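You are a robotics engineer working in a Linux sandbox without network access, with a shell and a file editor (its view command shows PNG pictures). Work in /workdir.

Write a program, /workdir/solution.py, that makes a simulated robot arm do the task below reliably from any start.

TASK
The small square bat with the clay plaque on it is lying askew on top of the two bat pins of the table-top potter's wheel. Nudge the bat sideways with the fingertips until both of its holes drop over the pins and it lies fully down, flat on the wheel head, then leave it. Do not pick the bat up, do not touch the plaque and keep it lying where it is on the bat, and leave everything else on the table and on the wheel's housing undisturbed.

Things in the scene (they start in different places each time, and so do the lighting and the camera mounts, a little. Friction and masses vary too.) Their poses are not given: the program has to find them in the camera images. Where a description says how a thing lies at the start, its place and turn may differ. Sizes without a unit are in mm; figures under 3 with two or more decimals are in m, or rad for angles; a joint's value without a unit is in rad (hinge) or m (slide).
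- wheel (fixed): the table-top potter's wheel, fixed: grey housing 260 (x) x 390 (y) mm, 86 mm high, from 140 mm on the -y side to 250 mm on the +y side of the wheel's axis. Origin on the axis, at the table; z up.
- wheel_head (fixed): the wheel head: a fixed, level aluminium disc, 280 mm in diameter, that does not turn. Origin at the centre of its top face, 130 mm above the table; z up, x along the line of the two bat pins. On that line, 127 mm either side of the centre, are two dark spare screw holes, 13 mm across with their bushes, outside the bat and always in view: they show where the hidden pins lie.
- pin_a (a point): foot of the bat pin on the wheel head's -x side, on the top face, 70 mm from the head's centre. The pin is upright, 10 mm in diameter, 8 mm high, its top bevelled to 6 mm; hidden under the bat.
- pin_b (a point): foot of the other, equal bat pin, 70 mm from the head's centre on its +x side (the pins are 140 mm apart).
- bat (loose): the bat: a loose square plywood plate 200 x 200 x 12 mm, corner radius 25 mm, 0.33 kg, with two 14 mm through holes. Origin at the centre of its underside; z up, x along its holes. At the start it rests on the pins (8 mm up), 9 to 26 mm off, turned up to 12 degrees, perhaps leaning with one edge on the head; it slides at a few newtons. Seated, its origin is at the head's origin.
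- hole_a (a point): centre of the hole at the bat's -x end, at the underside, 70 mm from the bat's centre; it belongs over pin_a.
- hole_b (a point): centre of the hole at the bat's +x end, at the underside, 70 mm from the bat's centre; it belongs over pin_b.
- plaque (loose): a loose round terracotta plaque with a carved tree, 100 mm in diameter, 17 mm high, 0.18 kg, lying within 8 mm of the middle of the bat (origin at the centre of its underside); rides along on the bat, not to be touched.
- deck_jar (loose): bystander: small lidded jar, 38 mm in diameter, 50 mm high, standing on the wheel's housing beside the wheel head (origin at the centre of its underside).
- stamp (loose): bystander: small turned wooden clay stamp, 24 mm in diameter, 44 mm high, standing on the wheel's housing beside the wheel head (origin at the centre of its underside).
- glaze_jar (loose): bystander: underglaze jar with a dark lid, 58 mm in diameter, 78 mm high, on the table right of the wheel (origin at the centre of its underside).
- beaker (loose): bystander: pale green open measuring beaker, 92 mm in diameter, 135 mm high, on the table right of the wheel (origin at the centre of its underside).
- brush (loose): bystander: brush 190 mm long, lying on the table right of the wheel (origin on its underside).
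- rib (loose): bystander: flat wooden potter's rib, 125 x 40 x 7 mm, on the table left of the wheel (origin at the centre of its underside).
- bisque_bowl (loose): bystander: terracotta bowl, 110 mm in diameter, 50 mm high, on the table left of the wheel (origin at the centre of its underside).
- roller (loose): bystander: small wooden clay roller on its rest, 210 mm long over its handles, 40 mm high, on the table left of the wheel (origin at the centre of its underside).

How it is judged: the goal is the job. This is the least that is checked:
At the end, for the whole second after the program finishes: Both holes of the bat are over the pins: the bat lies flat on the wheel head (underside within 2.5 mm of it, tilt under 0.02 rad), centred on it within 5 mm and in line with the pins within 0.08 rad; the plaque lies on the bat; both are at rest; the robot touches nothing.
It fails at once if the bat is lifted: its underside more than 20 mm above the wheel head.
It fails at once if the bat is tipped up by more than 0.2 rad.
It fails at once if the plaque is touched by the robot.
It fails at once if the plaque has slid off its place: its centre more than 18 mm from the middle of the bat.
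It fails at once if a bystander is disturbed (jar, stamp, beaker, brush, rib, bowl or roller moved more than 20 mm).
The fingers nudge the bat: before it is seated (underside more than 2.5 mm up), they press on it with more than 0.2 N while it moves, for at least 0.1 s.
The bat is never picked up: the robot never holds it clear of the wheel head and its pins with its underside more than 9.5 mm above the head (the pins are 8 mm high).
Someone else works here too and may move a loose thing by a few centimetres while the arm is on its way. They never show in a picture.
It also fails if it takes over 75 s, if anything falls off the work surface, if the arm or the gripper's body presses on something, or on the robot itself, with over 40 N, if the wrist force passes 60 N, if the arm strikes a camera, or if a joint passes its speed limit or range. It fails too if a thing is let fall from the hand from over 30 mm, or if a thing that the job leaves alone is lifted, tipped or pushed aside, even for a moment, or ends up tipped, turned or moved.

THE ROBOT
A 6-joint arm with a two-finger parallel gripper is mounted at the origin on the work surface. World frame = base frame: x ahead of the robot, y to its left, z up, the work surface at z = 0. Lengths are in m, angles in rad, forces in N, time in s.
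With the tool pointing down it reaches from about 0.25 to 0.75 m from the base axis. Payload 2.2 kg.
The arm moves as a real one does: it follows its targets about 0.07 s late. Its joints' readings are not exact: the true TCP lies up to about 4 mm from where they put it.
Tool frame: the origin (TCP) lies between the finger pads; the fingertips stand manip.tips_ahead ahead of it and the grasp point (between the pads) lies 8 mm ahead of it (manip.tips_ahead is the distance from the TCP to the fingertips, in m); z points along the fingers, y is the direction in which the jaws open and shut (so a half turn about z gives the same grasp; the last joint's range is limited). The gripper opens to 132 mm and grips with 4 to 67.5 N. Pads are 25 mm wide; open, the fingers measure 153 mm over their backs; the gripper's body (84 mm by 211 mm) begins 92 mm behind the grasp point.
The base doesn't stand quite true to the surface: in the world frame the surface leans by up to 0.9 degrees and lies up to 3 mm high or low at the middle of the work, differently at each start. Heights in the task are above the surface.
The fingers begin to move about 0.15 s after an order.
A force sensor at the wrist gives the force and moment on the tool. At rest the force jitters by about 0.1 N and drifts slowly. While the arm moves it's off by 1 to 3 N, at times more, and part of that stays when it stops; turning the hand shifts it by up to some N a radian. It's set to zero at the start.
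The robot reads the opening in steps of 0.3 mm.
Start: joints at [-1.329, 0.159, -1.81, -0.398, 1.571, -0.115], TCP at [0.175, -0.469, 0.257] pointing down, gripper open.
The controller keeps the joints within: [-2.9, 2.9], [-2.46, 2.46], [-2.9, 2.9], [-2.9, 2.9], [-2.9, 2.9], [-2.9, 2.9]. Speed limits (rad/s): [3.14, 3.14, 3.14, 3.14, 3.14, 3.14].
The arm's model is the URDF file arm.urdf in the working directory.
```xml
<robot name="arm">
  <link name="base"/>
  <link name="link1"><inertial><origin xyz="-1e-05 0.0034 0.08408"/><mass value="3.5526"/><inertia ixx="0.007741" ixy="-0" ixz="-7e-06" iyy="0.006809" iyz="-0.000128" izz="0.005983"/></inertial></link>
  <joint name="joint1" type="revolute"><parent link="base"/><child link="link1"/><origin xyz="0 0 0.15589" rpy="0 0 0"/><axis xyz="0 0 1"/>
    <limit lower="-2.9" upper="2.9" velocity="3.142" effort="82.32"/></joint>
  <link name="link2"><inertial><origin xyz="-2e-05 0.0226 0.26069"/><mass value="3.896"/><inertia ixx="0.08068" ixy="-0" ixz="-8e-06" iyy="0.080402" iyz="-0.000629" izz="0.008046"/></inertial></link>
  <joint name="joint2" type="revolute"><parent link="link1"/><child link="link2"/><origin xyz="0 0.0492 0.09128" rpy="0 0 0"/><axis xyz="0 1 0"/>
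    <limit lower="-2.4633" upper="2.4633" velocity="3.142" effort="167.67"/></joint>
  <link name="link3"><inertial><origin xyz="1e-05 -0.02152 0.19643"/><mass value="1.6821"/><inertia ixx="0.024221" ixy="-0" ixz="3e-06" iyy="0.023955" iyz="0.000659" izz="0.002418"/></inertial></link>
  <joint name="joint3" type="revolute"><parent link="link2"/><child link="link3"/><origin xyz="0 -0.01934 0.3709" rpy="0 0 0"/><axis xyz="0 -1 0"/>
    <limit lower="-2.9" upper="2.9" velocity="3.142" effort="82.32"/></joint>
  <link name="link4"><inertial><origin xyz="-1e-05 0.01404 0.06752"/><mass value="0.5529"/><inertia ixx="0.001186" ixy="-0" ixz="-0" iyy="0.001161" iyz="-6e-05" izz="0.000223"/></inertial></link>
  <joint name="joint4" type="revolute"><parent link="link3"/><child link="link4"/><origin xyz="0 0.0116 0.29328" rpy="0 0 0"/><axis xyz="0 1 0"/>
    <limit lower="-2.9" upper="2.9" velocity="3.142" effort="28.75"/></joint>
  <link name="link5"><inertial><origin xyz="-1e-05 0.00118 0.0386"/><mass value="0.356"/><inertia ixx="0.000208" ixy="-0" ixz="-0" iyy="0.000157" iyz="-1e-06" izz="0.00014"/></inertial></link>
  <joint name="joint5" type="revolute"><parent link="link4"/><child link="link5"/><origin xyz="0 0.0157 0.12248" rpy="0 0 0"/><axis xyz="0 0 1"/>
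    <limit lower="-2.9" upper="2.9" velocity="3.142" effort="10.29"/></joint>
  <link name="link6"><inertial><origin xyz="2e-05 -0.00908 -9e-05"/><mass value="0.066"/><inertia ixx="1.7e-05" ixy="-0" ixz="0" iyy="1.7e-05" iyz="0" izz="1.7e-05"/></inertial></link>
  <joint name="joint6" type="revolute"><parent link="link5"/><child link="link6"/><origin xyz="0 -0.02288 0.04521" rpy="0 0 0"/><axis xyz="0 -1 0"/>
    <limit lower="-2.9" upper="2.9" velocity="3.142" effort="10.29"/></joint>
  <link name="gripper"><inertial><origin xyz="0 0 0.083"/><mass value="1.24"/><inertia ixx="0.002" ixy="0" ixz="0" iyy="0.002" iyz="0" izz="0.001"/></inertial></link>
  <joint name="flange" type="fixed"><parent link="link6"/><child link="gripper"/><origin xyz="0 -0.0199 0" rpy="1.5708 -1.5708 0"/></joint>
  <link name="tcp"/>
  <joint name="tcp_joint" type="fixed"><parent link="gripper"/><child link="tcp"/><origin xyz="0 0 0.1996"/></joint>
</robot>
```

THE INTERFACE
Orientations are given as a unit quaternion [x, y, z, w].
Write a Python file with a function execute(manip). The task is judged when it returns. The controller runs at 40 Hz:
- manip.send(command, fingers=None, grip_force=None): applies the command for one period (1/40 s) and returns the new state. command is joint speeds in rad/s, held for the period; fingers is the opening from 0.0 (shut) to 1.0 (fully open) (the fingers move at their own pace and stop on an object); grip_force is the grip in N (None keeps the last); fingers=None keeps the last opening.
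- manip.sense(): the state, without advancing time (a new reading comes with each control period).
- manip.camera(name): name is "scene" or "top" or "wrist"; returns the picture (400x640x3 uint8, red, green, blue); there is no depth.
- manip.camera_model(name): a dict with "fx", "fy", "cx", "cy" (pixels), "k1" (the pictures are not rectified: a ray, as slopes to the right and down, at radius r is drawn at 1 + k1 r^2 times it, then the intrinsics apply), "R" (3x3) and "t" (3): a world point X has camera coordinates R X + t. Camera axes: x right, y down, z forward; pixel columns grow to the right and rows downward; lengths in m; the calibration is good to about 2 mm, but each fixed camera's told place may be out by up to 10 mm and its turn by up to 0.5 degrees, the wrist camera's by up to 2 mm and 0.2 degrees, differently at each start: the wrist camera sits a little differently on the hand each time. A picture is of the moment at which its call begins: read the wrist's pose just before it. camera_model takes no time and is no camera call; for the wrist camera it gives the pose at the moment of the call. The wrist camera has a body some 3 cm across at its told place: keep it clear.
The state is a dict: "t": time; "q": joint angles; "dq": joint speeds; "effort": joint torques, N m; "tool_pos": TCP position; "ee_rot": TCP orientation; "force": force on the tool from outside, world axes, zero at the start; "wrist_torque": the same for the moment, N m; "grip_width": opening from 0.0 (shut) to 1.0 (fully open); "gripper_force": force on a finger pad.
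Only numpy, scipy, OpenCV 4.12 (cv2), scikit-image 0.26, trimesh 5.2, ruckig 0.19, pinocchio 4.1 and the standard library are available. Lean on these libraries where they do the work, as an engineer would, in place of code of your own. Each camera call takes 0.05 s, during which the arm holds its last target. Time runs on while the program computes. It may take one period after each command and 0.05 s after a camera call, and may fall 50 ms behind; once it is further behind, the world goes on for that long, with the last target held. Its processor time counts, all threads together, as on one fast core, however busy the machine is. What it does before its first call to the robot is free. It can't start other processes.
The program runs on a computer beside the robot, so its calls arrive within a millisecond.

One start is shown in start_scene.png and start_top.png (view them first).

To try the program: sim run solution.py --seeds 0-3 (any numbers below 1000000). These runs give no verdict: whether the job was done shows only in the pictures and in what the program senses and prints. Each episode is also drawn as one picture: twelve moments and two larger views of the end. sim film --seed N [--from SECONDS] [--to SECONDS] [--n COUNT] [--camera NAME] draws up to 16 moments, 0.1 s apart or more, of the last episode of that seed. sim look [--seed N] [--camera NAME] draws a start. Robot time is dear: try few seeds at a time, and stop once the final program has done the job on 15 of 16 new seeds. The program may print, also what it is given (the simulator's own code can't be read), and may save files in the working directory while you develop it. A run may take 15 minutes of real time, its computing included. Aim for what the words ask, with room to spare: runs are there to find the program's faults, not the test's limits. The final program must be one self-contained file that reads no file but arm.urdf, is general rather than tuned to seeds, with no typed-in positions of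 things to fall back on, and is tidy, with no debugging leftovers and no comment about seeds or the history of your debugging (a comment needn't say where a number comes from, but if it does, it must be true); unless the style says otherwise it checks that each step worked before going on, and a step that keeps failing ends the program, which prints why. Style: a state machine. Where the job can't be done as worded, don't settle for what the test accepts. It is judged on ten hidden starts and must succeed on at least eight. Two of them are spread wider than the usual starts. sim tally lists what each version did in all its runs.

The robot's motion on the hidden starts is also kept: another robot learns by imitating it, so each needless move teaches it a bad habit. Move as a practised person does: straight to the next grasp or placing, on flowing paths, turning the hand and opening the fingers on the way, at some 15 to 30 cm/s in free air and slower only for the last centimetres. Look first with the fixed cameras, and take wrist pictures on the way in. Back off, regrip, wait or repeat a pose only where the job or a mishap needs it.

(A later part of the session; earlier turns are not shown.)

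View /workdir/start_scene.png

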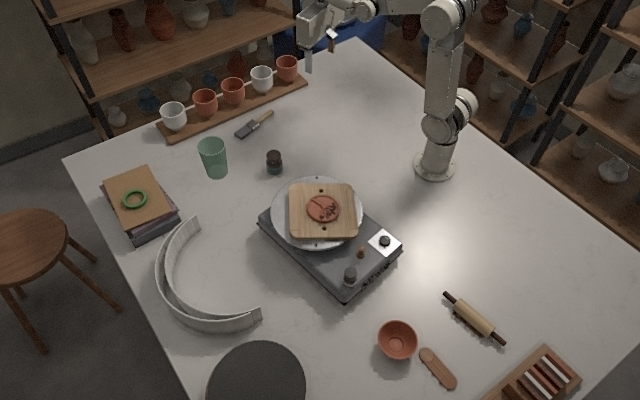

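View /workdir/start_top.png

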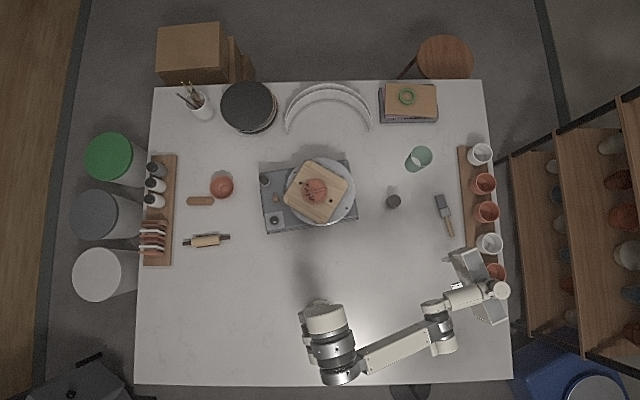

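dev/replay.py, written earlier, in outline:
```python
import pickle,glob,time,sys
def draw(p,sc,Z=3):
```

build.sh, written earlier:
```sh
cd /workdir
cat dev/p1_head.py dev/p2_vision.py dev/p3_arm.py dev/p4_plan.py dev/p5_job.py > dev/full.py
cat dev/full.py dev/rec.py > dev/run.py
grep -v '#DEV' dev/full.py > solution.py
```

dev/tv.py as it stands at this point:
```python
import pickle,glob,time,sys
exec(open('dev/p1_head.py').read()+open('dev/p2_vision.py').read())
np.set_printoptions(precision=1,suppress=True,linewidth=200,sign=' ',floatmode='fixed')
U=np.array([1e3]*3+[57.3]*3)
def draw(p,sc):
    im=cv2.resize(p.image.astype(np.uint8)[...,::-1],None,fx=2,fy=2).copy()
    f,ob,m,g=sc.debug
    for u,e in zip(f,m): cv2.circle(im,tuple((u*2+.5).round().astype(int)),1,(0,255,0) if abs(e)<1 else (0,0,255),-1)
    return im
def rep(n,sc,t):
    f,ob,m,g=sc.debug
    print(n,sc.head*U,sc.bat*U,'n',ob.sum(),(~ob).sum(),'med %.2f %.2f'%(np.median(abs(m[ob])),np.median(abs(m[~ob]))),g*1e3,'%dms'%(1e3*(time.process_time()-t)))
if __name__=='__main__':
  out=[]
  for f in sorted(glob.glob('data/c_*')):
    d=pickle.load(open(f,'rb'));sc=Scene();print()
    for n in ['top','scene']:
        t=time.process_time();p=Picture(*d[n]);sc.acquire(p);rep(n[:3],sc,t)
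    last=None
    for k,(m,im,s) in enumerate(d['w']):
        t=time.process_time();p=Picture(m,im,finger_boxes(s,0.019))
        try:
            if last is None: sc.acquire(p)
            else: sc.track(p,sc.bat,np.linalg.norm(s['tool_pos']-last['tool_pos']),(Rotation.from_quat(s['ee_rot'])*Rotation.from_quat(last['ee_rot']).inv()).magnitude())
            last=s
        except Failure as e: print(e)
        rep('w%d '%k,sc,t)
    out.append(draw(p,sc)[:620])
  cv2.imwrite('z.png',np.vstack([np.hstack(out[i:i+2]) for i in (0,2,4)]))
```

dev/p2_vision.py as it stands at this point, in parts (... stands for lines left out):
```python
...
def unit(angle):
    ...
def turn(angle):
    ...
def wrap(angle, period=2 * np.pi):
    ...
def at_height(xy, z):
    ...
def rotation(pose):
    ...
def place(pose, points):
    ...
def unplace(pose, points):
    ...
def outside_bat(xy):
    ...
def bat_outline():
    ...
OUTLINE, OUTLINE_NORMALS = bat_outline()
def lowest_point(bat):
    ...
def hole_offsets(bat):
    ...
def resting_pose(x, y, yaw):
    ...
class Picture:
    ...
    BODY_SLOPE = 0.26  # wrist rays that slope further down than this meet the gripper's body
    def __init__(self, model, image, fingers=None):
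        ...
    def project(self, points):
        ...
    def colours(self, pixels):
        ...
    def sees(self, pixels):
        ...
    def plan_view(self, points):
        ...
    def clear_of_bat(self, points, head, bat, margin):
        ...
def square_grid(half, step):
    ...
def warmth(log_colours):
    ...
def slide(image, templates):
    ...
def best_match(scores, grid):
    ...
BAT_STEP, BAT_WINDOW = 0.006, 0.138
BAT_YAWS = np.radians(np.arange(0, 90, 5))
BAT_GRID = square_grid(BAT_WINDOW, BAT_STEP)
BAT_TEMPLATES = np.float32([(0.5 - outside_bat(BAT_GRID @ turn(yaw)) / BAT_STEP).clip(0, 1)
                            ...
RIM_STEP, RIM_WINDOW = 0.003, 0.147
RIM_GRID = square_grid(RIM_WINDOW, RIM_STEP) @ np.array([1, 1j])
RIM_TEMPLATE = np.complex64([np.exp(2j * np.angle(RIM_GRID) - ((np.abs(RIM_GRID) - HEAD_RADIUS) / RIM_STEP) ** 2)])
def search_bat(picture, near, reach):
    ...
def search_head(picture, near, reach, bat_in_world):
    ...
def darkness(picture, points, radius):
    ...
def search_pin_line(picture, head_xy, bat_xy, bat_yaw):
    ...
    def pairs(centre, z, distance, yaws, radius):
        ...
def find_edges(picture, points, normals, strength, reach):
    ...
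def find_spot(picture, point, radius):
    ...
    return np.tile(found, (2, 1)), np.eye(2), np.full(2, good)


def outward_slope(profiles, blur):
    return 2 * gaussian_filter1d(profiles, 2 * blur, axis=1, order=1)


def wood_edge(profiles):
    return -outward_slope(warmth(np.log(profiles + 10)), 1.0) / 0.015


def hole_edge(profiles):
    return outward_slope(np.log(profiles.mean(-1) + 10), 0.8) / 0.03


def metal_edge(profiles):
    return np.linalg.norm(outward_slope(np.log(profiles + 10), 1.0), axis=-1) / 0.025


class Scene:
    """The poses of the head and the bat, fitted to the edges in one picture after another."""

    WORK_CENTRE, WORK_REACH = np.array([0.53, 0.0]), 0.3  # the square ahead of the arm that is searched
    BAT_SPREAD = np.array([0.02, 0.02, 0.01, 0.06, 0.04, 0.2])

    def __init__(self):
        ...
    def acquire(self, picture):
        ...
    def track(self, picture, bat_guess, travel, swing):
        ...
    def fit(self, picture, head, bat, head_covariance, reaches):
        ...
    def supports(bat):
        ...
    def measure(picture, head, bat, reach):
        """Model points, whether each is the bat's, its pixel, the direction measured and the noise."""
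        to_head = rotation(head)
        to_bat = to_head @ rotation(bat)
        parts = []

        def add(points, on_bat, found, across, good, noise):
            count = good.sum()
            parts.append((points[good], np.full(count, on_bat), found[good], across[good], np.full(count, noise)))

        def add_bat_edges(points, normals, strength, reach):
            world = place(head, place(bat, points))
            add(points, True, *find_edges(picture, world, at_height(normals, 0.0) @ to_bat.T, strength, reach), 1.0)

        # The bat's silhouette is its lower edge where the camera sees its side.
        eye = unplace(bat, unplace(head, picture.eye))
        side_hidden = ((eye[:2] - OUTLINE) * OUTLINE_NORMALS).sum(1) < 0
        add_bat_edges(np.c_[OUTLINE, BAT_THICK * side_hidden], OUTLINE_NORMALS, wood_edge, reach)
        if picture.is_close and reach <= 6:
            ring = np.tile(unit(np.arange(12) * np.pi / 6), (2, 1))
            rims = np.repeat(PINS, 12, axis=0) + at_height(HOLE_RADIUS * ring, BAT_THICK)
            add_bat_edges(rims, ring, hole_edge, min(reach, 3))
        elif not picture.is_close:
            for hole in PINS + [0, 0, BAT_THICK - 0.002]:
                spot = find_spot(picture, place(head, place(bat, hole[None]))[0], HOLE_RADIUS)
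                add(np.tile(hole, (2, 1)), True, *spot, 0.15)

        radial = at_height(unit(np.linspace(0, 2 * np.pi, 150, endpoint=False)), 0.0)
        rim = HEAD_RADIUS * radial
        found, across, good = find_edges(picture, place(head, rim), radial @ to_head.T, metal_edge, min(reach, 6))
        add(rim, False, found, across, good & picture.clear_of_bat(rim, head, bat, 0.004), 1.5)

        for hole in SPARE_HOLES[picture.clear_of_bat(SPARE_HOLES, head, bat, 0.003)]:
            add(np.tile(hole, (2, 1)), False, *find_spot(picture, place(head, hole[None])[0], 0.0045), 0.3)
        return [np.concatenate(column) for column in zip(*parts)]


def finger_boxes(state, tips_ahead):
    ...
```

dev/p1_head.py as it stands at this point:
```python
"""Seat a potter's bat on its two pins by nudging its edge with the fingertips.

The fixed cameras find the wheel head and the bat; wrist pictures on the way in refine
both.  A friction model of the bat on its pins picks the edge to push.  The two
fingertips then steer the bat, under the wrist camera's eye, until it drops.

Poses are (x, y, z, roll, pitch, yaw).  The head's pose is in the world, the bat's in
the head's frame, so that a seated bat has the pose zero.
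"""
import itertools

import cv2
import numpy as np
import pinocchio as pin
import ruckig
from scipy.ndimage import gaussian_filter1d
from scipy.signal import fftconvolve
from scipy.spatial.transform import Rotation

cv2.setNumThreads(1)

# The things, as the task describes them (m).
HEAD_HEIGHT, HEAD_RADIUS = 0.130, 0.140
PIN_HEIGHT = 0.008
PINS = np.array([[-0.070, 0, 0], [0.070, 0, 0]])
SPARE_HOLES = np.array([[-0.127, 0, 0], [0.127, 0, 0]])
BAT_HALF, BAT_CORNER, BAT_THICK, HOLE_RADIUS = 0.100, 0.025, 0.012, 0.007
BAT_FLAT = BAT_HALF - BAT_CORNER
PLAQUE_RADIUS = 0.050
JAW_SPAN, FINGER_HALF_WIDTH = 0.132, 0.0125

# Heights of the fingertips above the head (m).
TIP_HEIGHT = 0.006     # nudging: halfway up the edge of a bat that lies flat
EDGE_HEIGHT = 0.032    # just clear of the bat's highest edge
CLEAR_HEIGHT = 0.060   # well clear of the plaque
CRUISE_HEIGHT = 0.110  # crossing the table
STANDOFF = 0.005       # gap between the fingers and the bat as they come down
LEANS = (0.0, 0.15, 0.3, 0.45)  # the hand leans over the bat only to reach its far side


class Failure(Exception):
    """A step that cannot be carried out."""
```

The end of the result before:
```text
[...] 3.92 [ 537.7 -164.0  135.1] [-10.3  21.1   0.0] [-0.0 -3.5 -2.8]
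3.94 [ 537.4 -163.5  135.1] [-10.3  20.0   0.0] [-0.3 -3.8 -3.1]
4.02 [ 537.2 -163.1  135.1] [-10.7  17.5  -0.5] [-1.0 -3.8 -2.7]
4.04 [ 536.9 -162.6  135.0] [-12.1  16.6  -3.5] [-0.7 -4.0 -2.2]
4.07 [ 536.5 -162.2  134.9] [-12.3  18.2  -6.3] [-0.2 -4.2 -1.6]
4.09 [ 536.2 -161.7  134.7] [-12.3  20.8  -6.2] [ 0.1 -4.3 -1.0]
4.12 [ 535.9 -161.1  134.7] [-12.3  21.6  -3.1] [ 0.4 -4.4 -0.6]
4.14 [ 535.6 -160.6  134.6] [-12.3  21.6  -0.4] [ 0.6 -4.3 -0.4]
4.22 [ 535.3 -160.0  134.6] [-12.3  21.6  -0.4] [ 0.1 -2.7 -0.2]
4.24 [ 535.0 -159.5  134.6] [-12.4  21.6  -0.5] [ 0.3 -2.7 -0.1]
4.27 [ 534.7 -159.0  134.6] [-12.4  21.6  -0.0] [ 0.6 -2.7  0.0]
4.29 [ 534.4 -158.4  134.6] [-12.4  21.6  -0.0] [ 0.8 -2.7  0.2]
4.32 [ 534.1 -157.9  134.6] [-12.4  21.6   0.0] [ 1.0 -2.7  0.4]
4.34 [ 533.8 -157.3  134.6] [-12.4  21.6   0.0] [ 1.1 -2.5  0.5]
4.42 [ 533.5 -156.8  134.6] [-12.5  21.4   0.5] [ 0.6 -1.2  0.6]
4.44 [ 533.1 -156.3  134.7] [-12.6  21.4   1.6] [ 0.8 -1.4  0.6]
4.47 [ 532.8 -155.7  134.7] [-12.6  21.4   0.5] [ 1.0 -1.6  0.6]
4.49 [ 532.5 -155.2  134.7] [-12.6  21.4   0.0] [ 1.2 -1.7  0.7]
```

```bash
cd /workdir; cat > dev/t4.py <<'E'
import sys;sys.path.insert(0,'dev')
from replay import *
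d=pickle.load(open(glob.glob('data/r_*%s*'%sys.argv[1])[0],'rb'))
q=d['pics'][0][3]['q'].copy()
for k,(c,s) in enumerate(d['log']):
    q=q+c/40
    if float(sys.argv[2])<s['t']<float(sys.argv[3]) and k%2==0: print('%.2f'%s['t'],'v',c*1e3,'dq',s['dq']*1e3,'e',(q-s['q']-.06*s['dq'])*1e3)
E
python3 dev/t4.py 8286 2.6 5.6; python3 dev/t4.py 8286 6.6 8.9
```

```text
2.62 v [ 173.4  276.2   39.1 -236.9    0.3  -13.0] dq [ 161.8  245.3   -4.6 -310.5    1.7  -81.8] e [ 3.6 11.0 -2.0 -0.9 -0.2  1.3]
2.67 v [ 126.1  236.4   72.8 -163.4    0.3   14.1] dq [ 180.1  304.9   -1.5 -257.1    1.4  -19.2] e [ 0.7  5.7  1.2  1.7 -0.2  0.6]
2.72 v [  61.4  190.7   52.6 -137.9    0.3  -34.9] dq [ 144.5  291.0   -2.2 -164.8    1.6   -5.8] e [-1.6  1.5  4.3 -0.5 -0.3 -0.8]
2.77 v [  -1.2  144.0  -19.5 -163.3    0.3  -97.5] dq [  81.9  237.3   -0.0 -142.1   -0.2  -46.0] e [-2.8 -0.9  4.3 -2.3 -0.2 -1.3]
2.82 v [ -44.6  122.8 -102.3 -224.9    0.3 -140.9] dq [  14.6  175.5   -1.1 -176.8    0.1  -98.5] e [-2.9 -1.1  0.3 -2.8 -0.2 -1.0]
2.87 v [ -65.2  118.6 -161.4 -279.9    0.3 -158.9] dq [   6.7  131.5   -0.3 -239.8    5.0 -138.2] e [-5.5 -0.1 -7.3 -2.2 -0.4 -0.5]
2.92 v [ -62.8  115.9 -174.4 -290.1    0.3 -146.0] dq [  -4.5  109.7  -79.0 -309.5    6.6 -149.1] e [-8.1  1.1 -9.8  1.5 -0.5  0.2]
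2.97 v [ -37.7  126.0 -161.3 -287.1    0.2 -131.0] dq [ -40.2  109.7 -171.2 -295.9   -0.8 -146.3] e [-6.9  1.9 -6.1  1.5 -0.0  0.5]
3.07 v [ -14.9  131.8 -151.2 -282.9    0.2  -66.4] dq [ -28.0   66.7 -105.6  -63.1   -1.1  -32.5] e [-4.5  0.2 -0.3 -4.5  0.0 -0.6]
3.12 v [ -10.0  119.5 -134.2 -253.6    0.2  -43.7] dq [ -24.3   75.2  -90.3 -221.1   -0.3  -48.1] e [-4.0  2.7 -3.9 -1.8 -0.0  0.3]
3.17 v [  -6.8   88.6  -96.5 -185.0    0.1  -28.7] dq [ -25.9  104.6 -118.7 -262.5   -0.5  -41.4] e [-3.0  1.2 -2.2  3.5 -0.0  0.4]
3.22 v [  -6.5   57.9  -63.0 -120.9    0.1  -26.8] dq [ -23.9   99.5 -114.0 -176.2   -0.0  -31.0] e [-2.2 -0.5 -0.0  2.7 -0.0  0.3]
3.27 v [ -6.5  46.0 -49.9 -95.9   0.1 -26.8] dq [ -20.8   72.7  -83.5 -114.1   -0.4  -28.2] e [-1.6 -0.9  0.5  1.0 -0.0  0.2]
3.32 v [  -6.5   53.6  -56.8 -110.3    0.1  -26.8] dq [ -17.4   49.5  -54.1 -100.6   -1.5  -27.1] e [-1.1  0.0 -0.7  0.1  0.0  0.1]
3.37 v [  -6.5   79.1  -80.1 -159.2    0.1  -26.8] dq [ -16.8   46.9  -47.7 -123.5    0.5  -25.8] e [-0.6  1.5 -2.3 -0.3 -0.1  0.1]
3.42 v [  -6.5   94.9  -92.8 -187.6    0.1  -26.8] dq [ -12.7   66.5  -68.0 -166.2   -0.3  -25.7] e [-0.5  2.2 -2.8  0.4  0.0  0.0]
3.47 v [  -6.5   97.0  -91.9 -188.8    0.1  -26.8] dq [ -11.6   90.4  -92.6 -184.7    0.5  -27.4] e [-0.3  1.6 -1.9  0.9 -0.0  0.1]
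3.52 v [  -6.5   98.3  -90.3 -188.5    0.1  -26.8] dq [ -10.8  102.6 -102.1 -184.5   -0.6  -27.2] e [-0.1  1.0 -0.9  0.7  0.0  0.1]
3.57 v [  -6.5   92.6  -82.6 -175.1    0.1  -26.8] dq [  -8.2  105.0  -98.2 -185.1    0.8  -26.8] e [-0.1  0.4 -0.4  0.9 -0.1  0.1]
3.62 v [  -6.5   65.8  -58.2 -123.9    0.1  -26.8] dq [  -8.6   98.4  -87.5 -168.7   -0.8  -26.9] e [ 0.1 -0.6  0.3  1.9  0.0  0.1]
3.67 v [ -3.8  17.6 -37.9 -55.5   0.0 -10.3] dq [  -8.9   73.1  -62.7 -113.2    1.4  -25.5] e [ 0.3 -1.9  0.6  2.2 -0.1  0.5]
3.72 v [ 11.9 -25.1 -52.8 -27.7   0.0   8.7] dq [ -4.7  28.1 -42.1 -56.3  -0.0  -7.5] e [ 0.7 -2.6 -0.5  1.4 -0.0  0.4]
3.77 v [ 26.9 -35.4 -60.8 -25.4   0.0  23.7] dq [  0.2  -1.2 -35.6 -40.7   2.6  -0.3] e [ 1.6 -2.8 -1.9  1.4 -0.2  1.1]
3.82 v [ 28.5 -35.8 -61.5 -25.7   0.0  25.4] dq [  1.3  -1.1 -51.4 -27.6   0.5   0.9] e [ 3.0 -4.6 -1.7  1.0 -0.0  2.3]
3.87 v [ 28.3 -35.4 -60.7 -25.3   0.0  25.1] dq [  0.9  -0.8 -63.1 -19.4   0.5  -0.1] e [ 4.4 -6.4 -1.2  0.4 -0.0  3.6]
3.92 v [ 27.7 -34.7 -59.4 -24.7   0.0  24.6] dq [  0.7 -15.3 -67.3 -14.4  -1.4  43.1] e [ 5.8 -7.2 -0.7 -0.1  0.1  1.7]
4.02 v [ 21.5 -32.2 -57.5 -25.2   0.0  21.0] dq [  8.1 -37.8 -23.5 -11.0   0.3  17.8] e [ 6.4 -3.8 -0.6  0.2  0.0  1.4]
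4.07 v [ 21.6 -25.8 -71.9 -46.1  -0.0  52.0] dq [ 25.8 -43.4 -29.1 -29.9  -0.4  30.1] e [ 5.5 -2.9 -2.7  0.2  0.0  1.7]
4.12 v [ 27.3 -33.5 -70.8 -37.3  -0.0  60.9] dq [ 34.8 -46.9 -59.9 -49.9   2.4  59.0] e [ 4.8 -2.0 -2.2  1.4 -0.0  0.6]
4.22 v [ 27.3 -38.2 -67.0 -28.8  -0.0  60.4] dq [ 31.7 -29.4 -35.1   0.0  -0.7  20.3] e [ 2.4 -0.5 -0.6 -0.2  0.1  1.4]
4.27 v [ 27.4 -38.9 -66.3 -27.5  -0.0  60.3] dq [ 33.7 -33.4 -39.8 -22.9  -1.8  50.9] e [ 2.1 -0.7 -2.0  0.3  0.2  0.6]
4.32 v [ 27.5 -38.8 -66.1 -27.3  -0.0  60.4] dq [ 38.3 -42.4 -61.2 -28.4  -0.4  58.4] e [ 1.4 -0.2 -1.5  0.7  0.1  0.4]
4.42 v [ 27.1 -39.9 -65.6 -25.8  -0.0  62.7] dq [ 21.5 -24.0 -33.0  -3.5   0.3  19.2] e [ 0.2  0.8 -0.5 -0.1  0.0  1.1]
4.47 v [ 27.2 -39.9 -65.8 -25.9  -0.0  83.7] dq [ 22.9 -26.7 -35.3 -21.2  -1.2  61.2] e [ 0.5 -0.0 -2.2  0.3  0.2  0.5]
4.52 v [ 27.3 -39.0 -66.2 -27.2  -0.0  84.0] dq [ 27.8 -37.5 -61.0 -27.6   0.8  79.7] e [ 0.3  0.3 -1.5  0.6  0.0  0.1]
4.62 v [ 27.3 -39.9 -65.3 -25.4  -0.0  86.7] dq [ 14.9 -20.3 -31.2  -7.1  -1.4  28.5] e [-0.2  1.0 -0.7  0.1  0.1  1.3]
4.67 v [ 27.4 -43.7 -62.0 -18.3  -0.0 109.8] dq [ 15.4 -24.9 -37.1 -16.7  -0.6  74.7] e [ 0.5  0.1 -1.9  0.3  0.2  1.1]
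4.72 v [ 27.5 -38.8 -65.5 -26.8  -0.0 110.3] dq [ 24.4 -38.4 -58.0 -20.3  -0.9 104.5] e [ 0.3  0.5 -1.5  0.1  0.2  0.2]
4.82 v [ 28.2 -39.1 -63.7 -24.6  -0.0 113.1] dq [ 16.2 -18.8 -30.3  -6.9  -0.7  34.8] e [-0.3  1.0 -0.6 -0.0  0.1  1.5]
4.87 v [ 28.7 -40.7 -60.5 -19.7  -0.0 116.0] dq [ 17.2 -25.0 -35.7 -17.0  -0.2  90.2] e [ 0.4  0.3 -1.9  0.2  0.2  0.8]
4.92 v [ 28.7 -37.3 -62.8 -25.5  -0.0 116.0] dq [ 25.8 -36.6 -57.3 -22.2  -0.9 112.2] e [ 0.2  0.6 -1.4  0.3  0.2  0.0]
5.02 v [ 29.0 -37.9 -61.4 -23.5  -0.0 118.2] dq [ 14.7 -18.4 -29.7  -8.4  -1.3  36.9] e [-0.2  1.0 -0.6  0.2  0.2  1.5]
5.07 v [ 29.1 -40.3 -58.8 -18.4  -0.0 120.1] dq [ 18.2 -22.6 -33.3 -15.7   0.7  93.5] e [ 0.3  0.1 -2.0  0.2  0.1  0.7]
5.12 v [ 29.1 -36.5 -61.2 -24.7  -0.0 119.8] dq [ 27.6 -35.8 -55.2 -20.1   8.5 120.6] e [ 0.1  0.6 -1.5  0.2 -0.5 -0.4]
5.22 v [ 28.7 -34.4 -59.9 -25.5  -0.0 121.8] dq [ 14.7 -19.0 -28.7  -7.5  -0.7  35.0] e [-0.6  1.2 -0.7 -0.0  0.0  1.6]
5.27 v [ 16.4 -27.6 -50.9 -23.3  -0.0 156.1] dq [ 16.9 -18.9 -32.7 -22.0  -0.4 106.8] e [-0.4  0.7 -1.8  0.2  0.0  0.9]
5.32 v [ -7.7 -21.6 -36.1 -14.5  -0.0 186.8] dq [ 13.4 -24.6 -46.8 -23.0  -0.2 154.5] e [-1.1  0.9 -0.8  0.7 -0.0  0.5]
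5.42 v [-19.1 -16.9 -28.2 -11.3  -0.0 178.3] dq [ -0.9  -8.8 -15.2  -4.8  -2.0  54.0] e [-1.4  1.1 -0.5  0.2  0.1  2.4]
5.47 v [-33.0   5.0   8.3   3.3  -0.0 117.5] dq [ -0.0  -6.2  -9.0  -7.1  -0.8 134.1] e [-2.9  1.2 -0.6  0.6  0.1 -0.7]
5.52 v [-49.5  49.1  82.1  33.0  -0.0  -7.5] dq [-0.5  0.6 -0.1 -0.2 -0.9 85.7] e [-5.2  2.8  2.2  1.6  0.1 -2.3]
5.57 v [ -53.2   80.3  134.6   54.3    0.0 -117.2] dq [-0.4 -0.4 -0.2  1.1  2.1  0.3] e [-7.8  6.6  8.5  4.0 -0.1 -3.7]
6.62 v [   4.9  125.0 -163.9 -288.9    0.0  -34.4] dq [   0.4  106.1 -189.5 -315.2    0.3  -53.7] e [ 2.5  9.5 -7.7 -1.6 -0.0  0.4]
6.67 v [   7.7  129.3 -163.5 -292.8    0.0  -40.6] dq [  -0.9  148.2 -213.7 -293.5   -0.0  -38.4] e [ 2.9  6.8 -4.1 -2.3  0.0 -0.0]
6.72 v [   7.7  132.6 -159.9 -292.5    0.0  -50.4] dq [   0.1  164.7 -205.3 -296.1   -2.3  -45.7] e [ 3.2  4.5 -2.1 -2.1  0.1 -0.1]
6.77 v [   7.7  135.8 -156.4 -292.2    0.0  -50.4] dq [  -0.5  164.9 -183.7 -304.9   -0.7  -49.0] e [ 3.6  3.0 -1.5 -1.3  0.0  0.0]
6.82 v [   7.7  139.1 -152.8 -291.9    0.0  -50.4] dq [  -0.4  159.8 -167.2 -306.6   -0.2  -50.2] e [ 4.0  2.1 -1.4 -0.5  0.0  0.1]
6.92 v [   8.7  137.0 -142.4 -279.5    0.0  -55.6] dq [  -0.6   67.5  -59.4 -133.5    0.6  -31.6] e [ 4.4  2.7 -3.4 -5.9 -0.0 -0.5]
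6.97 v [   8.7  114.5 -114.1 -228.6    0.0  -55.7] dq [  13.5  102.5  -96.8 -278.2    0.1  -49.4] e [ 3.9  2.5 -3.4  1.7  0.0 -0.1]
7.02 v [   5.1   76.4  -74.9 -151.3    0.0  -42.3] dq [  21.4  115.8 -117.4 -228.1    0.7  -52.3] e [ 2.8  0.4 -0.8  3.3 -0.1  0.3]
7.07 v [   4.7   53.7  -51.7 -105.4    0.0  -29.9] dq [  20.0   93.9  -97.5 -140.5    1.1  -38.6] e [ 2.1 -0.8  0.7  1.4 -0.1  0.3]
7.12 v [   4.7   51.5  -48.6 -100.1    0.0  -29.9] dq [  18.3   65.0  -63.7 -106.6    0.5  -31.9] e [ 1.5 -0.5  0.2  0.4 -0.0  0.1]
7.17 v [   4.7   70.3  -64.8 -135.0    0.0  -29.9] dq [  17.2   49.9  -44.4 -110.8    1.0  -31.2] e [ 1.0  0.8 -1.4 -0.3 -0.1  0.2]
7.22 v [   4.7   95.9  -86.4 -182.3    0.0  -29.9] dq [  15.0   59.7  -54.2 -150.4   -0.2  -29.9] e [ 0.6  2.1 -2.5 -0.1  0.0  0.1]
7.27 v [   4.7  103.2  -90.1 -193.3    0.0  -29.9] dq [  13.7   85.4  -77.2 -183.0    0.0  -29.5] e [ 0.3  2.1 -2.4  0.6 -0.0  0.1]
7.32 v [   4.7  104.6  -88.5 -193.1    0.0  -29.9] dq [  10.9  103.9  -94.4 -189.7    0.8  -28.2] e [ 0.1  1.4 -1.4  0.8 -0.0 -0.0]
7.37 v [   4.7  105.3  -86.4 -191.7    0.0  -29.9] dq [   8.0  112.8  -97.4 -188.5    0.5  -30.0] e [ 0.1  0.7 -0.7  0.5 -0.0  0.1]
7.42 v [   4.7   91.2  -72.7 -163.9    0.0  -29.9] dq [   7.8  109.6  -92.0 -188.1   -0.1  -29.5] e [-0.0  0.1 -0.1  1.3  0.0  0.1]
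7.47 v [  5.2  53.0 -44.3 -97.3   0.0 -26.9] dq [   5.9   97.2  -74.5 -155.4   -0.0  -30.0] e [-0.0 -1.2  0.5  2.2 -0.0  0.2]
7.52 v [ 13.3  -3.3 -45.9 -42.6   0.0   7.5] dq [  6.3  60.5 -49.8 -92.5  -1.3 -16.8] e [ 0.2 -2.5  0.0  2.1  0.1  0.6]
7.57 v [ 28.1 -32.3 -56.2 -23.9   0.0  23.6] dq [ 12.6   6.7 -42.3 -44.8   0.3  -0.5] e [ 0.7 -2.4 -0.9  1.1 -0.0  0.9]
7.62 v [ 30.9 -33.6 -57.1 -23.5   0.0  26.3] dq [ 24.2   2.5 -47.0 -35.3  -0.4  -0.2] e [ 0.5 -3.8 -1.4  1.4  0.0  2.3]
7.67 v [ 30.7 -33.3 -56.5 -23.2   0.0  26.2] dq [ 31.3   1.3 -54.8 -22.3  -0.9  -0.9] e [ 0.2 -5.4 -1.3  0.8  0.1  3.6]
7.72 v [ 30.4 -32.8 -55.5 -22.8   0.0  25.9] dq [ 33.4   0.5 -59.8 -18.6   0.6  44.9] e [-0.1 -7.0 -1.0  0.4 -0.0  1.8]
7.77 v [ 27.2 -31.4 -53.2 -21.8   0.0  22.7] dq [ 31.9 -24.6 -59.6 -15.7   0.7  33.4] e [-0.2 -6.6 -0.6  0.0 -0.0  1.7]
7.87 v [ 11.5 -26.3 -28.2  -1.9  -0.0  25.2] dq [  9.6 -36.5 -15.6 -12.2  -0.5  19.5] e [-0.2 -3.7 -1.2  0.7  0.0  1.3]
7.92 v [ -8.7 -11.0  24.6  35.6  -0.0  34.4] dq [  8.1 -42.5 -12.5   0.4  -0.0  32.0] e [-0.8 -2.1  0.1  1.8 -0.0  1.0]
7.97 v [-18.2   6.3  28.0  21.8  -0.0  25.2] dq [ -2.2 -36.0   2.6   0.1  -1.0  33.3] e [-1.1 -0.3  0.9  3.2  0.1  0.6]
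8.07 v [-13.5   4.5   9.5   5.0  -0.0  13.4] dq [-2.3 -6.2  1.4 -0.3 -1.0 17.0] e [-1.9  0.1  1.7  3.6  0.1  0.5]
8.12 v [  5.3 -13.0 -18.5  -5.5   0.0  21.8] dq [-0.3 -2.4  0.2  1.7  0.3 16.3] e [-2.1 -0.5  1.2  3.4 -0.0  0.5]
8.17 v [ 18.7 -16.1 -27.1 -11.0  -0.0  35.3] dq [  0.4 -11.2   0.3   0.1   0.7  26.0] e [-1.3 -0.4 -0.1  3.0 -0.0  0.5]
8.27 v [ 16.6 -13.0 -14.2  -1.2  -0.0  46.4] dq [ -0.1 -11.1  -0.6   1.0  -0.4  24.6] e [-0.4  0.3 -1.0  2.6  0.0  0.7]
8.32 v [-2.8 -1.6 -2.6 -1.1 -0.0 29.9] dq [  1.2 -11.4   0.5   1.4   0.6  39.0] e [-0.3  0.7 -1.4  2.6 -0.0 -0.1]
8.37 v [-17.4   3.1   5.3   2.2  -0.0  15.3] dq [ 1.1 -7.1  0.5 -0.6 -0.7 27.6] e [-1.0  1.1 -1.2  2.8  0.0 -0.2]
8.47 v [-15.5   0.1   0.2   0.2  -0.0   1.2] dq [-0.8  0.3  0.2  0.6  0.0  8.0] e [-1.8  0.9 -1.0  2.8 -0.0 -0.1]
8.52 v [ 2.4 -5.7 -9.6 -3.9  0.0 11.2] dq [ 0.5 -1.5 -0.2  0.4 -0.4  3.8] e [-2.0  0.8 -1.3  2.6  0.0  0.2]
8.57 v [ 12.1  -8.9 -14.9  -6.1  -0.0  21.0] dq [-0.1  0.8  1.0  0.5  1.1 13.9] e [-1.4  0.2 -2.1  2.3 -0.1  0.2]
8.67 v [ 5.2 -6.2 -7.2 -1.0 -0.0 21.3] dq [ 0.6 -1.1  1.5 12.0  0.9 13.2] e [-1.0 -0.0 -2.6  0.6 -0.1  0.2]
8.72 v [-13.1   1.0   1.7   0.7  -0.0   3.1] dq [ -0.2 -11.5   4.1   4.7   0.1  13.8] e [-1.4  0.8 -2.8  0.6  0.0 -0.2]
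8.77 v [-17.4   2.4   4.1   1.7   0.0  -1.2] dq [ 0.3 -8.5 -0.0 -0.9  1.3  3.2] e [-2.3  1.2 -2.4  1.0 -0.1 -0.1]
8.87 v [-5.4 -3.5 -5.8 -2.4  0.0 12.9] dq [-0.2  0.3 -1.0  0.3 -1.3  2.7] e [-2.8  0.9 -2.4  0.9  0.1  0.2]
```

```bash
cd /workdir; python3 - <<'E'
s=open('dev/p2_vision.py').read()
a=s.index('def wood_edge'); b=s.index('class Scene')
s=s[:a]+'''def brightness_slope(profiles):
    """Outward slope of the brightness, relative to each profile's mean."""
    brightness = profiles @ np.array([0.3, 0.59, 0.11])
    return outward_slope(brightness, 0.6) / (brightness.mean(1, keepdims=True) + 10)


def wood_edge(profiles):
    """Colour tells the bat's edge from grain and shadows; brightness, which is sharper, pins it down."""
    colour = (profiles[..., 0] - profiles[..., 2]) / (profiles.mean((1, 2))[:, None] + 10)
    return -outward_slope(colour, 1.2) / 0.015 * np.hypot(1, brightness_slope(profiles) / 0.025)


def hole_edge(profiles):
    return brightness_slope(profiles) / 0.04


def metal_edge(profiles):
    """The rim's chamfer shows as a step or as a thin line: take the middle of either."""
    return gaussian_filter1d(np.abs(brightness_slope(profiles)), 2.6, axis=1) / 0.02


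'''+s[b:]
s=s.replace("rim = HEAD_RADIUS * radial","rim = (HEAD_RADIUS - RIM_CHAMFER / 2) * radial - [0, 0, RIM_CHAMFER / 2]")
open('dev/p2_vision.py','w').write(s)
s=open('dev/p1_head.py').read()
s=s.replace("PIN_HEIGHT = 0.008\n","RIM_CHAMFER = 0.001  # as seen in wrist pictures\nPIN_HEIGHT = 0.008\n",1)
open('dev/p1_head.py','w').write(s)
E
sh dev/build.sh
cat > dev/ev.py <<'E'
import sys;sys.path.insert(0,'dev')
import replay as R
from replay import *
for ch in [float(a) for a in sys.argv[1:]]:
  R.RIM_CHAMFER=ch;print('chamfer',ch)
  for f in sorted(glob.glob('data/r_17992182*')):
    r=replay(f,verbose=False)
    print(f[-14:],'first',r[2,6:]*U,r[4,6:]*U,'hz',r[2,2:5]*U[2:5],r[-1,2:5]*U[2:5])
    for k in ([-2,-1] if len(r)<30 else [11,12,17,26,30,36,37,41,45]): print('      ',k,r[k,6:]*U)
E
OMP_NUM_THREADS=1 python3 dev/ev.py 0 0.001 0.002;OMP_NUM_THREADS=1 python3 dev/tv.py | cut -c1-130
```

```text
chamfer 0.0
8245_30165.pkl first [-15.5  14.9   7.0  -4.1  -0.1   1.0] [-15.4  15.2   7.0  -4.0  -0.1   0.9] hz [126.0   0.2  -0.5] [126.1   0.2  -0.7]
       -2 [ 1.7 -0.0  0.8 -0.1  0.1  0.2]
       -1 [ 1.8 -0.4  0.6 -0.1 -0.5  0.5]
8254_30165.pkl first [-11.5  -6.6   7.6   4.0   0.0  -8.4] [-12.2  -7.2   7.7   3.9   0.0  -8.6] hz [125.1   0.2  -0.0] [125.5   0.4  -0.1]
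       -2 [ 0.0  0.8  0.7  0.0 -0.0 -0.8]
       -1 [ 0.6  1.1  1.0  0.2  0.1 -0.5]
8255_30165.pkl first [ 13.6  16.5   7.1  -3.5  -0.1 -11.4] [ 13.5  16.5   7.0  -3.5  -0.1 -11.4] hz [ 129.6    0.2    0.1] [ 129.5    0.3    0.2]
       -2 [-0.1 -0.4 -0.1  0.3  0.0 -0.9]
       -1 [-0.1 -0.2  0.3  0.3 -0.5 -0.9]
8286_30165.pkl first [-14.5  18.3   6.8  -3.8  -0.1   1.6] [-13.5  18.5   6.8  -3.9  -0.1   1.6] hz [127.4  -0.0   0.4] [ 126.1    0.2    0.7]
       11 [ 1.3  0.3  0.2 -0.0  0.0  0.7]
       12 [ 1.0  0.3  1.0 -0.0 -0.0  0.7]
       17 [ 0.8 -0.3  1.6 -0.1  0.0  0.6]
       26 [ 1.1  0.2  1.5 -0.2  0.2  0.5]
       30 [ 1.4  0.2  1.1 -0.3  0.3  0.5]
       36 [ 0.6 -0.5  1.8 -0.2  0.2  0.2]
       37 [-0.1 -1.7  2.5 -0.0  0.2  0.0]
       41 [-0.5 -1.6  2.2  0.4  0.2  0.7]
       45 [-1.8 -1.3  2.2  0.4 -0.0  0.9]
chamfer 0.001
8245_30165.pkl first [-15.5  14.3   7.0  -4.1  -0.0   0.8] [-15.2  14.3   7.1  -4.0  -0.0   0.6] hz [126.3   0.2  -0.5] [126.4   0.3  -0.7]
       -2 [ 1.6 -0.9  0.7 -0.1  0.2 -0.2]
       -1 [ 1.8 -1.2  0.3 -0.1 -0.4  0.1]
8254_30165.pkl first [-11.1  -5.9   7.6   4.0   0.0  -8.3] [-11.6  -6.4   7.6   3.9   0.0  -8.4] hz [ 125.2    0.2    0.0] [126.7   0.4  -0.1]
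       -2 [ 0.2  1.2 -0.2  0.0  0.0 -0.5]
       -1 [ 0.8  1.3 -0.2  0.2  0.1 -0.2]
8255_30165.pkl first [ 13.5  16.0   7.1  -3.5  -0.1 -11.2] [ 13.4  15.8   7.0  -3.5  -0.1 -11.1] hz [ 129.7    0.1    0.1] [ 129.7    0.2    0.3]
       -2 [-0.0 -1.3 -0.3  0.3 -0.1 -0.5]
       -1 [-0.1 -1.1  0.1  0.3 -0.6 -0.5]
8286_30165.pkl first [-14.4  17.7   6.9  -3.8  -0.1   1.3] [-13.5  17.8   6.8  -3.9  -0.1   1.3] hz [127.4  -0.0   0.4] [ 127.7    0.1    1.0]
       11 [ 1.1 -0.6 -0.0 -0.1  0.1  0.3]
       12 [ 1.0 -0.5  0.5 -0.1  0.0  0.3]
       17 [ 1.2 -0.6  0.1 -0.2  0.1  0.3]
       26 [ 1.3 -0.4  0.7 -0.2  0.3  0.2]
       30 [ 1.5 -0.5  0.4 -0.3  0.4  0.2]
       36 [ 0.9 -0.9  0.6 -0.3  0.3 -0.1]
       37 [ 0.4 -1.3  0.9 -0.2  0.3 -0.1]
       41 [ 0.0 -1.2  0.8  0.2  0.5  0.6]
       45 [-1.3 -0.9  0.6  0.3  0.2  0.9]
chamfer 0.002
8245_30165.pkl first [-15.5  13.7   7.0  -4.2   0.0   0.6] [-14.8  13.3   7.0  -4.1  -0.0   0.4] hz [126.6   0.2  -0.6] [127.2   0.3  -0.9]
       -2 [ 1.5 -1.7  0.1  0.0  0.2 -0.5]
       -1 [ 1.7 -2.0 -0.5  0.0 -0.3 -0.3]
8254_30165.pkl first [-10.9  -5.9   7.6   4.0   0.0  -8.3] [-10.9  -5.9   7.5   4.0  -0.0  -8.3] hz [ 125.5    0.3    0.1] [ 127.9    0.3    0.1]
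       -2 [-0.1  1.3 -1.1  0.1 -0.2 -0.5]
       -1 [ 0.5  1.2 -1.4  0.3 -0.1 -0.2]
8255_30165.pkl first [ 13.5  15.5   7.0  -3.5  -0.0 -10.9] [ 13.3  15.2   7.0  -3.5  -0.1 -10.8] hz [ 129.9    0.1    0.0] [ 130.4    0.2    0.3]
       -2 [ 0.2 -1.9 -0.8  0.3 -0.0 -0.2]
       -1 [ 0.1 -1.7 -0.6  0.3 -0.5 -0.2]
8286_30165.pkl first [-14.4  17.1   6.8  -3.8  -0.1   1.1] [-13.5  17.2   6.7  -4.0  -0.1   1.1] hz [ 127.7    0.1    0.4] [ 129.3    0.2    1.0]
       11 [ 0.8 -1.3 -0.6  0.1 -0.0  0.0]
       12 [ 0.7 -1.2 -0.5  0.1 -0.1  0.0]
       17 [ 0.7 -1.3 -0.8  0.1 -0.0  0.0]
       26 [ 0.8 -1.1 -0.4  0.1  0.1 -0.0]
       30 [ 0.8 -1.2 -0.5 -0.0  0.1 -0.0]
       36 [ 0.7 -1.0 -0.6 -0.0 -0.0 -0.1]
       37 [ 0.6 -1.5 -0.7 -0.1  0.1 -0.0]
       41 [-0.0 -1.3 -0.7  0.4  0.3  0.7]
       45 [-0.9 -1.0 -1.0  0.4  0.2  1.0]

top [535.2 -49.4 128.2   0.0  -0.1  61.7] [-15.3  14.1   7.0  -4.0  -0.0   0.6] n 132 135 med 0.14 0.23 [-0.0 -0.0  0.0] 237ms
sce [537.7 -42.6 124.9   0.3  -0.4  62.1] [-16.6  14.5   7.0  -4.0  -0.1   0.4] n 132 113 med 0.32 0.23 [-0.1  0.1 -0.1] 74ms
w0  [532.7 -43.5 125.5   0.4  -0.5  62.1] [-14.9  14.0   6.9  -4.0   0.1   0.4] n 117 77 med 0.21 0.24 [ 0.0 -0.2 -0.1] 95ms
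w1  [533.0 -44.2 126.3   0.4  -0.6  62.1] [-15.3  13.8   7.0  -4.0  -0.0   0.4] n 107 81 med 0.12 0.23 [-0.1 -0.0 -0.1] 51ms
w2  [533.1 -44.3 126.7   0.3  -0.7  62.1] [-15.2  13.7   7.1  -4.1  -0.0   0.4] n 105 79 med 0.20 0.24 [ 0.0  0.1 -0.1] 38ms
w3  [533.2 -44.3 126.7   0.3  -0.8  62.1] [-15.3  13.8   7.0  -4.1  -0.0   0.4] n 102 75 med 0.18 0.19 [-0.0  0.0 -0.1] 31ms
w4  [533.4 -44.3 126.9   0.2  -0.9  62.1] [-15.3  13.9   7.0  -4.1  -0.1   0.4] n 94 67 med 0.18 0.36 [-0.1  0.1 -0.2] 32ms
w5  [534.0 -44.5 126.9   0.2  -0.9  62.1] [-15.2  14.6   7.0  -4.0  -0.0   0.4] n 82 52 med 0.15 0.17 [ 0.0  0.1 -0.1] 30ms

top [658.1 -52.0 120.7  -0.0   0.2  49.6] [-17.5  -1.9   7.7   5.7   0.0  -0.2] n 132 137 med 0.22 0.21 [ 0.0 -0.0] 219ms
sce [658.5 -54.6 127.3  -0.3   0.1  49.7] [-20.6  -2.5   7.7   5.0   0.0  -0.3] n 132 109 med 0.29 0.29 [ 0.1 -0.1] 77ms
w0  [664.4 -52.7 126.3  -0.5   0.3  50.2] [-16.9  -1.4   7.9   4.7   0.1  -0.7] n 111 84 med 0.13 0.24 [ 0.1 -0.2] 87ms
w1  [664.8 -53.6 126.7  -0.5   0.3  50.2] [-16.8  -1.5   7.9   4.1   0.0  -0.6] n 103 86 med 0.18 0.33 [-0.0 -0.1] 48ms
w2  [664.9 -53.9 127.2  -0.5   0.3  50.2] [-16.8  -1.4   7.9   4.2   0.0  -0.6] n 102 83 med 0.15 0.20 [-0.0 -0.1] 53ms
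w3  [664.9 -53.9 127.3  -0.5   0.3  50.2] [-16.8  -1.5   7.8   4.1  -0.0  -0.6] n 100 82 med 0.18 0.20 [-0.1 -0.1] 52ms
w4  [665.2 -53.5 127.5  -0.6   0.3  50.2] [-17.1  -1.5   7.9   4.1   0.0  -0.6] n 92 71 med 0.17 0.38 [ 0.0 -0.0] 47ms
w5  [665.2 -53.8 127.3  -0.6   0.3  50.2] [-16.7  -1.2   7.9   4.6   0.0  -0.5] n 62 59 med 0.16 0.22 [ 0.1  0.0] 48ms

top [501.5 -32.3 120.6   0.1   0.1 163.3] [-14.2  16.7   6.8  -3.9  -0.0   0.5] n 132 125 med 0.09 0.22 [-0.1  0.0 -0.0] 240ms
sce [514.8 -41.1 123.5   0.6   0.0 163.8] [-11.8  18.8   6.9  -4.1  -0.1   0.6] n 132 128 med 0.30 0.30 [ 0.0  0.2 -0.3] 85ms
w0  [506.7 -44.8 127.4  -0.2   0.7 163.2] [-14.2  17.2   6.9  -4.1  -0.1   1.0] n 89 90 med 0.09 0.25 [ 0.0  0.3 -0.1] 96ms
w1  [506.8 -45.3 127.2  -0.3   0.8 163.3] [-14.2  17.0   6.9  -3.9  -0.0   0.9] n 87 91 med 0.09 0.20 [ 0.1  0.1  0.0] 45ms
w2  [506.8 -45.6 126.9  -0.3   0.8 163.4] [-14.2  16.9   6.9  -3.9  -0.0   0.9] n 89 90 med 0.10 0.21 [ 0.1  0.0  0.1] 47ms
w3  [506.8 -45.5 126.9  -0.4   0.9 163.4] [-14.2  17.0   6.9  -3.9   0.0   0.8] n 87 87 med 0.11 0.18 [ 0.1  0.1  0.1] 51ms
w4  [507.1 -45.4 127.4  -0.4   0.9 163.4] [-14.1  17.0   6.9  -3.9  -0.0   0.9] n 77 79 med 0.10 0.16 [ 0.1  0.1  0.0] 47ms
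w5  [507.3 -45.3 127.7  -0.4   0.9 163.4] [-14.2  17.1   7.0  -4.0  -0.1   0.8] n 70 68 med 0.11 0.15 [ 0.1  0.2  0.0] 46ms

top [ 532.8 -105.6  132.0    0.1   -0.1    7.9] [-11.2  -4.7   7.6   4.1   0.0  -8.2] n 132 140 med 0.12 0.25 [ 0.0 -0.0] 235ms
sce [520.7 -94.0 119.1   0.5  -0.5   7.6] [-12.7  -6.0   7.4   5.8  -0.1  -7.3] n 132 129 med 0.30 0.31 [-0.1  0.1] 78ms
w0  [ 520.8 -106.2  126.4    0.1   -0.1    8.1] [-11.4  -6.2   7.6   3.9   0.0  -8.1] n 87 71 med 0.10 0.31 [-0.0 -0.1  0.0] 91ms
w1  [ 520.7 -106.9  125.6    0.1   -0.1    8.3] [-11.1  -6.3   7.6   3.9   0.0  -8.2] n 92 77 med 0.15 0.15 [ 0.0  0.0  0.0] 51ms
w2  [ 520.6 -107.6  125.7    0.1   -0.1    8.3] [-11.1  -6.3   7.6   4.0   0.0  -8.4] n 97 81 med 0.15 0.17 [ 0.1  0.0  0.0] 59ms
w3  [ 520.6 -107.5  125.3    0.1   -0.1    8.3] [-11.0  -6.1   7.6   4.0   0.0  -8.4] n 95 77 med 0.14 0.20 [ 0.1  0.1  0.0] 48ms
w4  [ 520.6 -107.1  124.8    0.0   -0.1    8.3] [-11.0  -6.3   7.6   4.0   0.0  -8.3] n 86 68 med 0.19 0.20 [ 0.1  0.1  0.0] 42ms
w5  [ 520.7 -107.0  125.6    0.0   -0.1    8.3] [-10.9  -6.1   7.8   4.0   0.1  -8.3] n 77 55 med 0.22 0.38 [ 0.4  0.1  0.0] 44ms

top [ 555.8  152.0  123.3    0.1    0.2   10.9] [-10.1 -17.7   6.9   3.6   0.1  -6.3] n 131 134 med 0.15 0.19 [ 0.0 -0.1 -0.0] 217
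sce [ 554.7  145.7  129.6    0.2    0.3   11.1] [-10.4 -18.7   6.8   3.7  -0.0  -6.0] n 132 127 med 0.48 0.21 [-0.1  0.1 -0.1] 70m
w0  [ 555.3  150.3  127.3    0.3    0.0   11.0] [ -9.2 -17.5   6.8   3.7  -0.1  -5.8] n 78 59 med 0.18 0.31 [-0.1 -0.0  0.0] 49ms
w1  [ 555.8  150.3  127.5    0.4    0.0   11.2] [ -9.4 -17.9   6.9   3.7  -0.0  -6.1] n 86 76 med 0.12 0.32 [ 0.0  0.0  0.0] 27ms
w2  [ 555.8  150.4  127.4    0.4    0.0   11.3] [ -9.2 -18.1   6.9   3.7  -0.0  -6.3] n 93 81 med 0.14 0.29 [ 0.0  0.0  0.0] 27ms
w3  [555.7 150.5 127.4   0.4  -0.0  11.3] [ -9.2 -18.1   6.9   3.6  -0.0  -6.4] n 90 78 med 0.15 0.26 [ 0.0  0.0  0.0] 30ms
w4  [ 556.0  150.8  127.7    0.3    0.0   11.3] [ -9.5 -18.1   6.9   3.6   0.1  -6.3] n 81 67 med 0.13 0.34 [ 0.1 -0.0  0.0] 31ms
w5  [555.7 150.9 127.9   0.3  -0.0  11.3] [ -9.2 -18.0   6.9   3.7   0.0  -6.3] n 74 60 med 0.21 0.15 [ 0.1  0.1  0.0] 42ms

top [478.9 -88.1 128.8  -0.1   0.1 115.4] [-15.0  14.6   7.1  -3.7   0.0   8.3] n 132 134 med 0.35 0.24 [-0.0 -0.0  0.0] 228ms
sce [489.4 -87.1 128.2   0.0   0.1 115.6] [-15.5  16.1   7.0  -3.8  -0.1   8.7] n 132 126 med 0.64 0.30 [-0.1  0.2 -0.1] 71ms
w0  [478.2 -86.0 130.8  -0.1   0.6 115.6] [-15.0  13.6   7.1  -3.7  -0.0   7.9] n 135 88 med 0.21 0.21 [ 0.0  0.1  0.1] 88ms
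w1  [478.6 -86.3 131.2  -0.2   0.7 115.3] [-15.5  13.6   7.2  -3.7  -0.0   8.2] n 100 92 med 0.16 0.24 [ 0.0  0.0  0.0] 46ms
w2  [478.6 -86.5 131.2  -0.2   0.7 115.3] [-15.5  13.4   7.1  -3.7   0.0   8.2] n 92 92 med 0.15 0.22 [ 0.0  0.0  0.0] 38ms
w3  [478.7 -86.5 131.4  -0.2   0.7 115.3] [-15.5  13.6   7.1  -3.7   0.0   8.1] n 90 92 med 0.16 0.23 [ 0.0  0.0  0.0] 39ms
w4  [478.9 -86.3 131.8  -0.2   0.7 115.3] [-15.5  13.6   7.1  -3.7   0.0   8.2] n 81 78 med 0.21 0.31 [ 0.0 -0.0  0.1] 42ms
w5  [479.0 -86.2 132.0  -0.3   0.7 115.3] [-15.7  13.6   7.2  -3.7   0.0   8.2] n 75 68 med 0.20 0.28 [ 0.0 -0.0  0.1] 40ms
```

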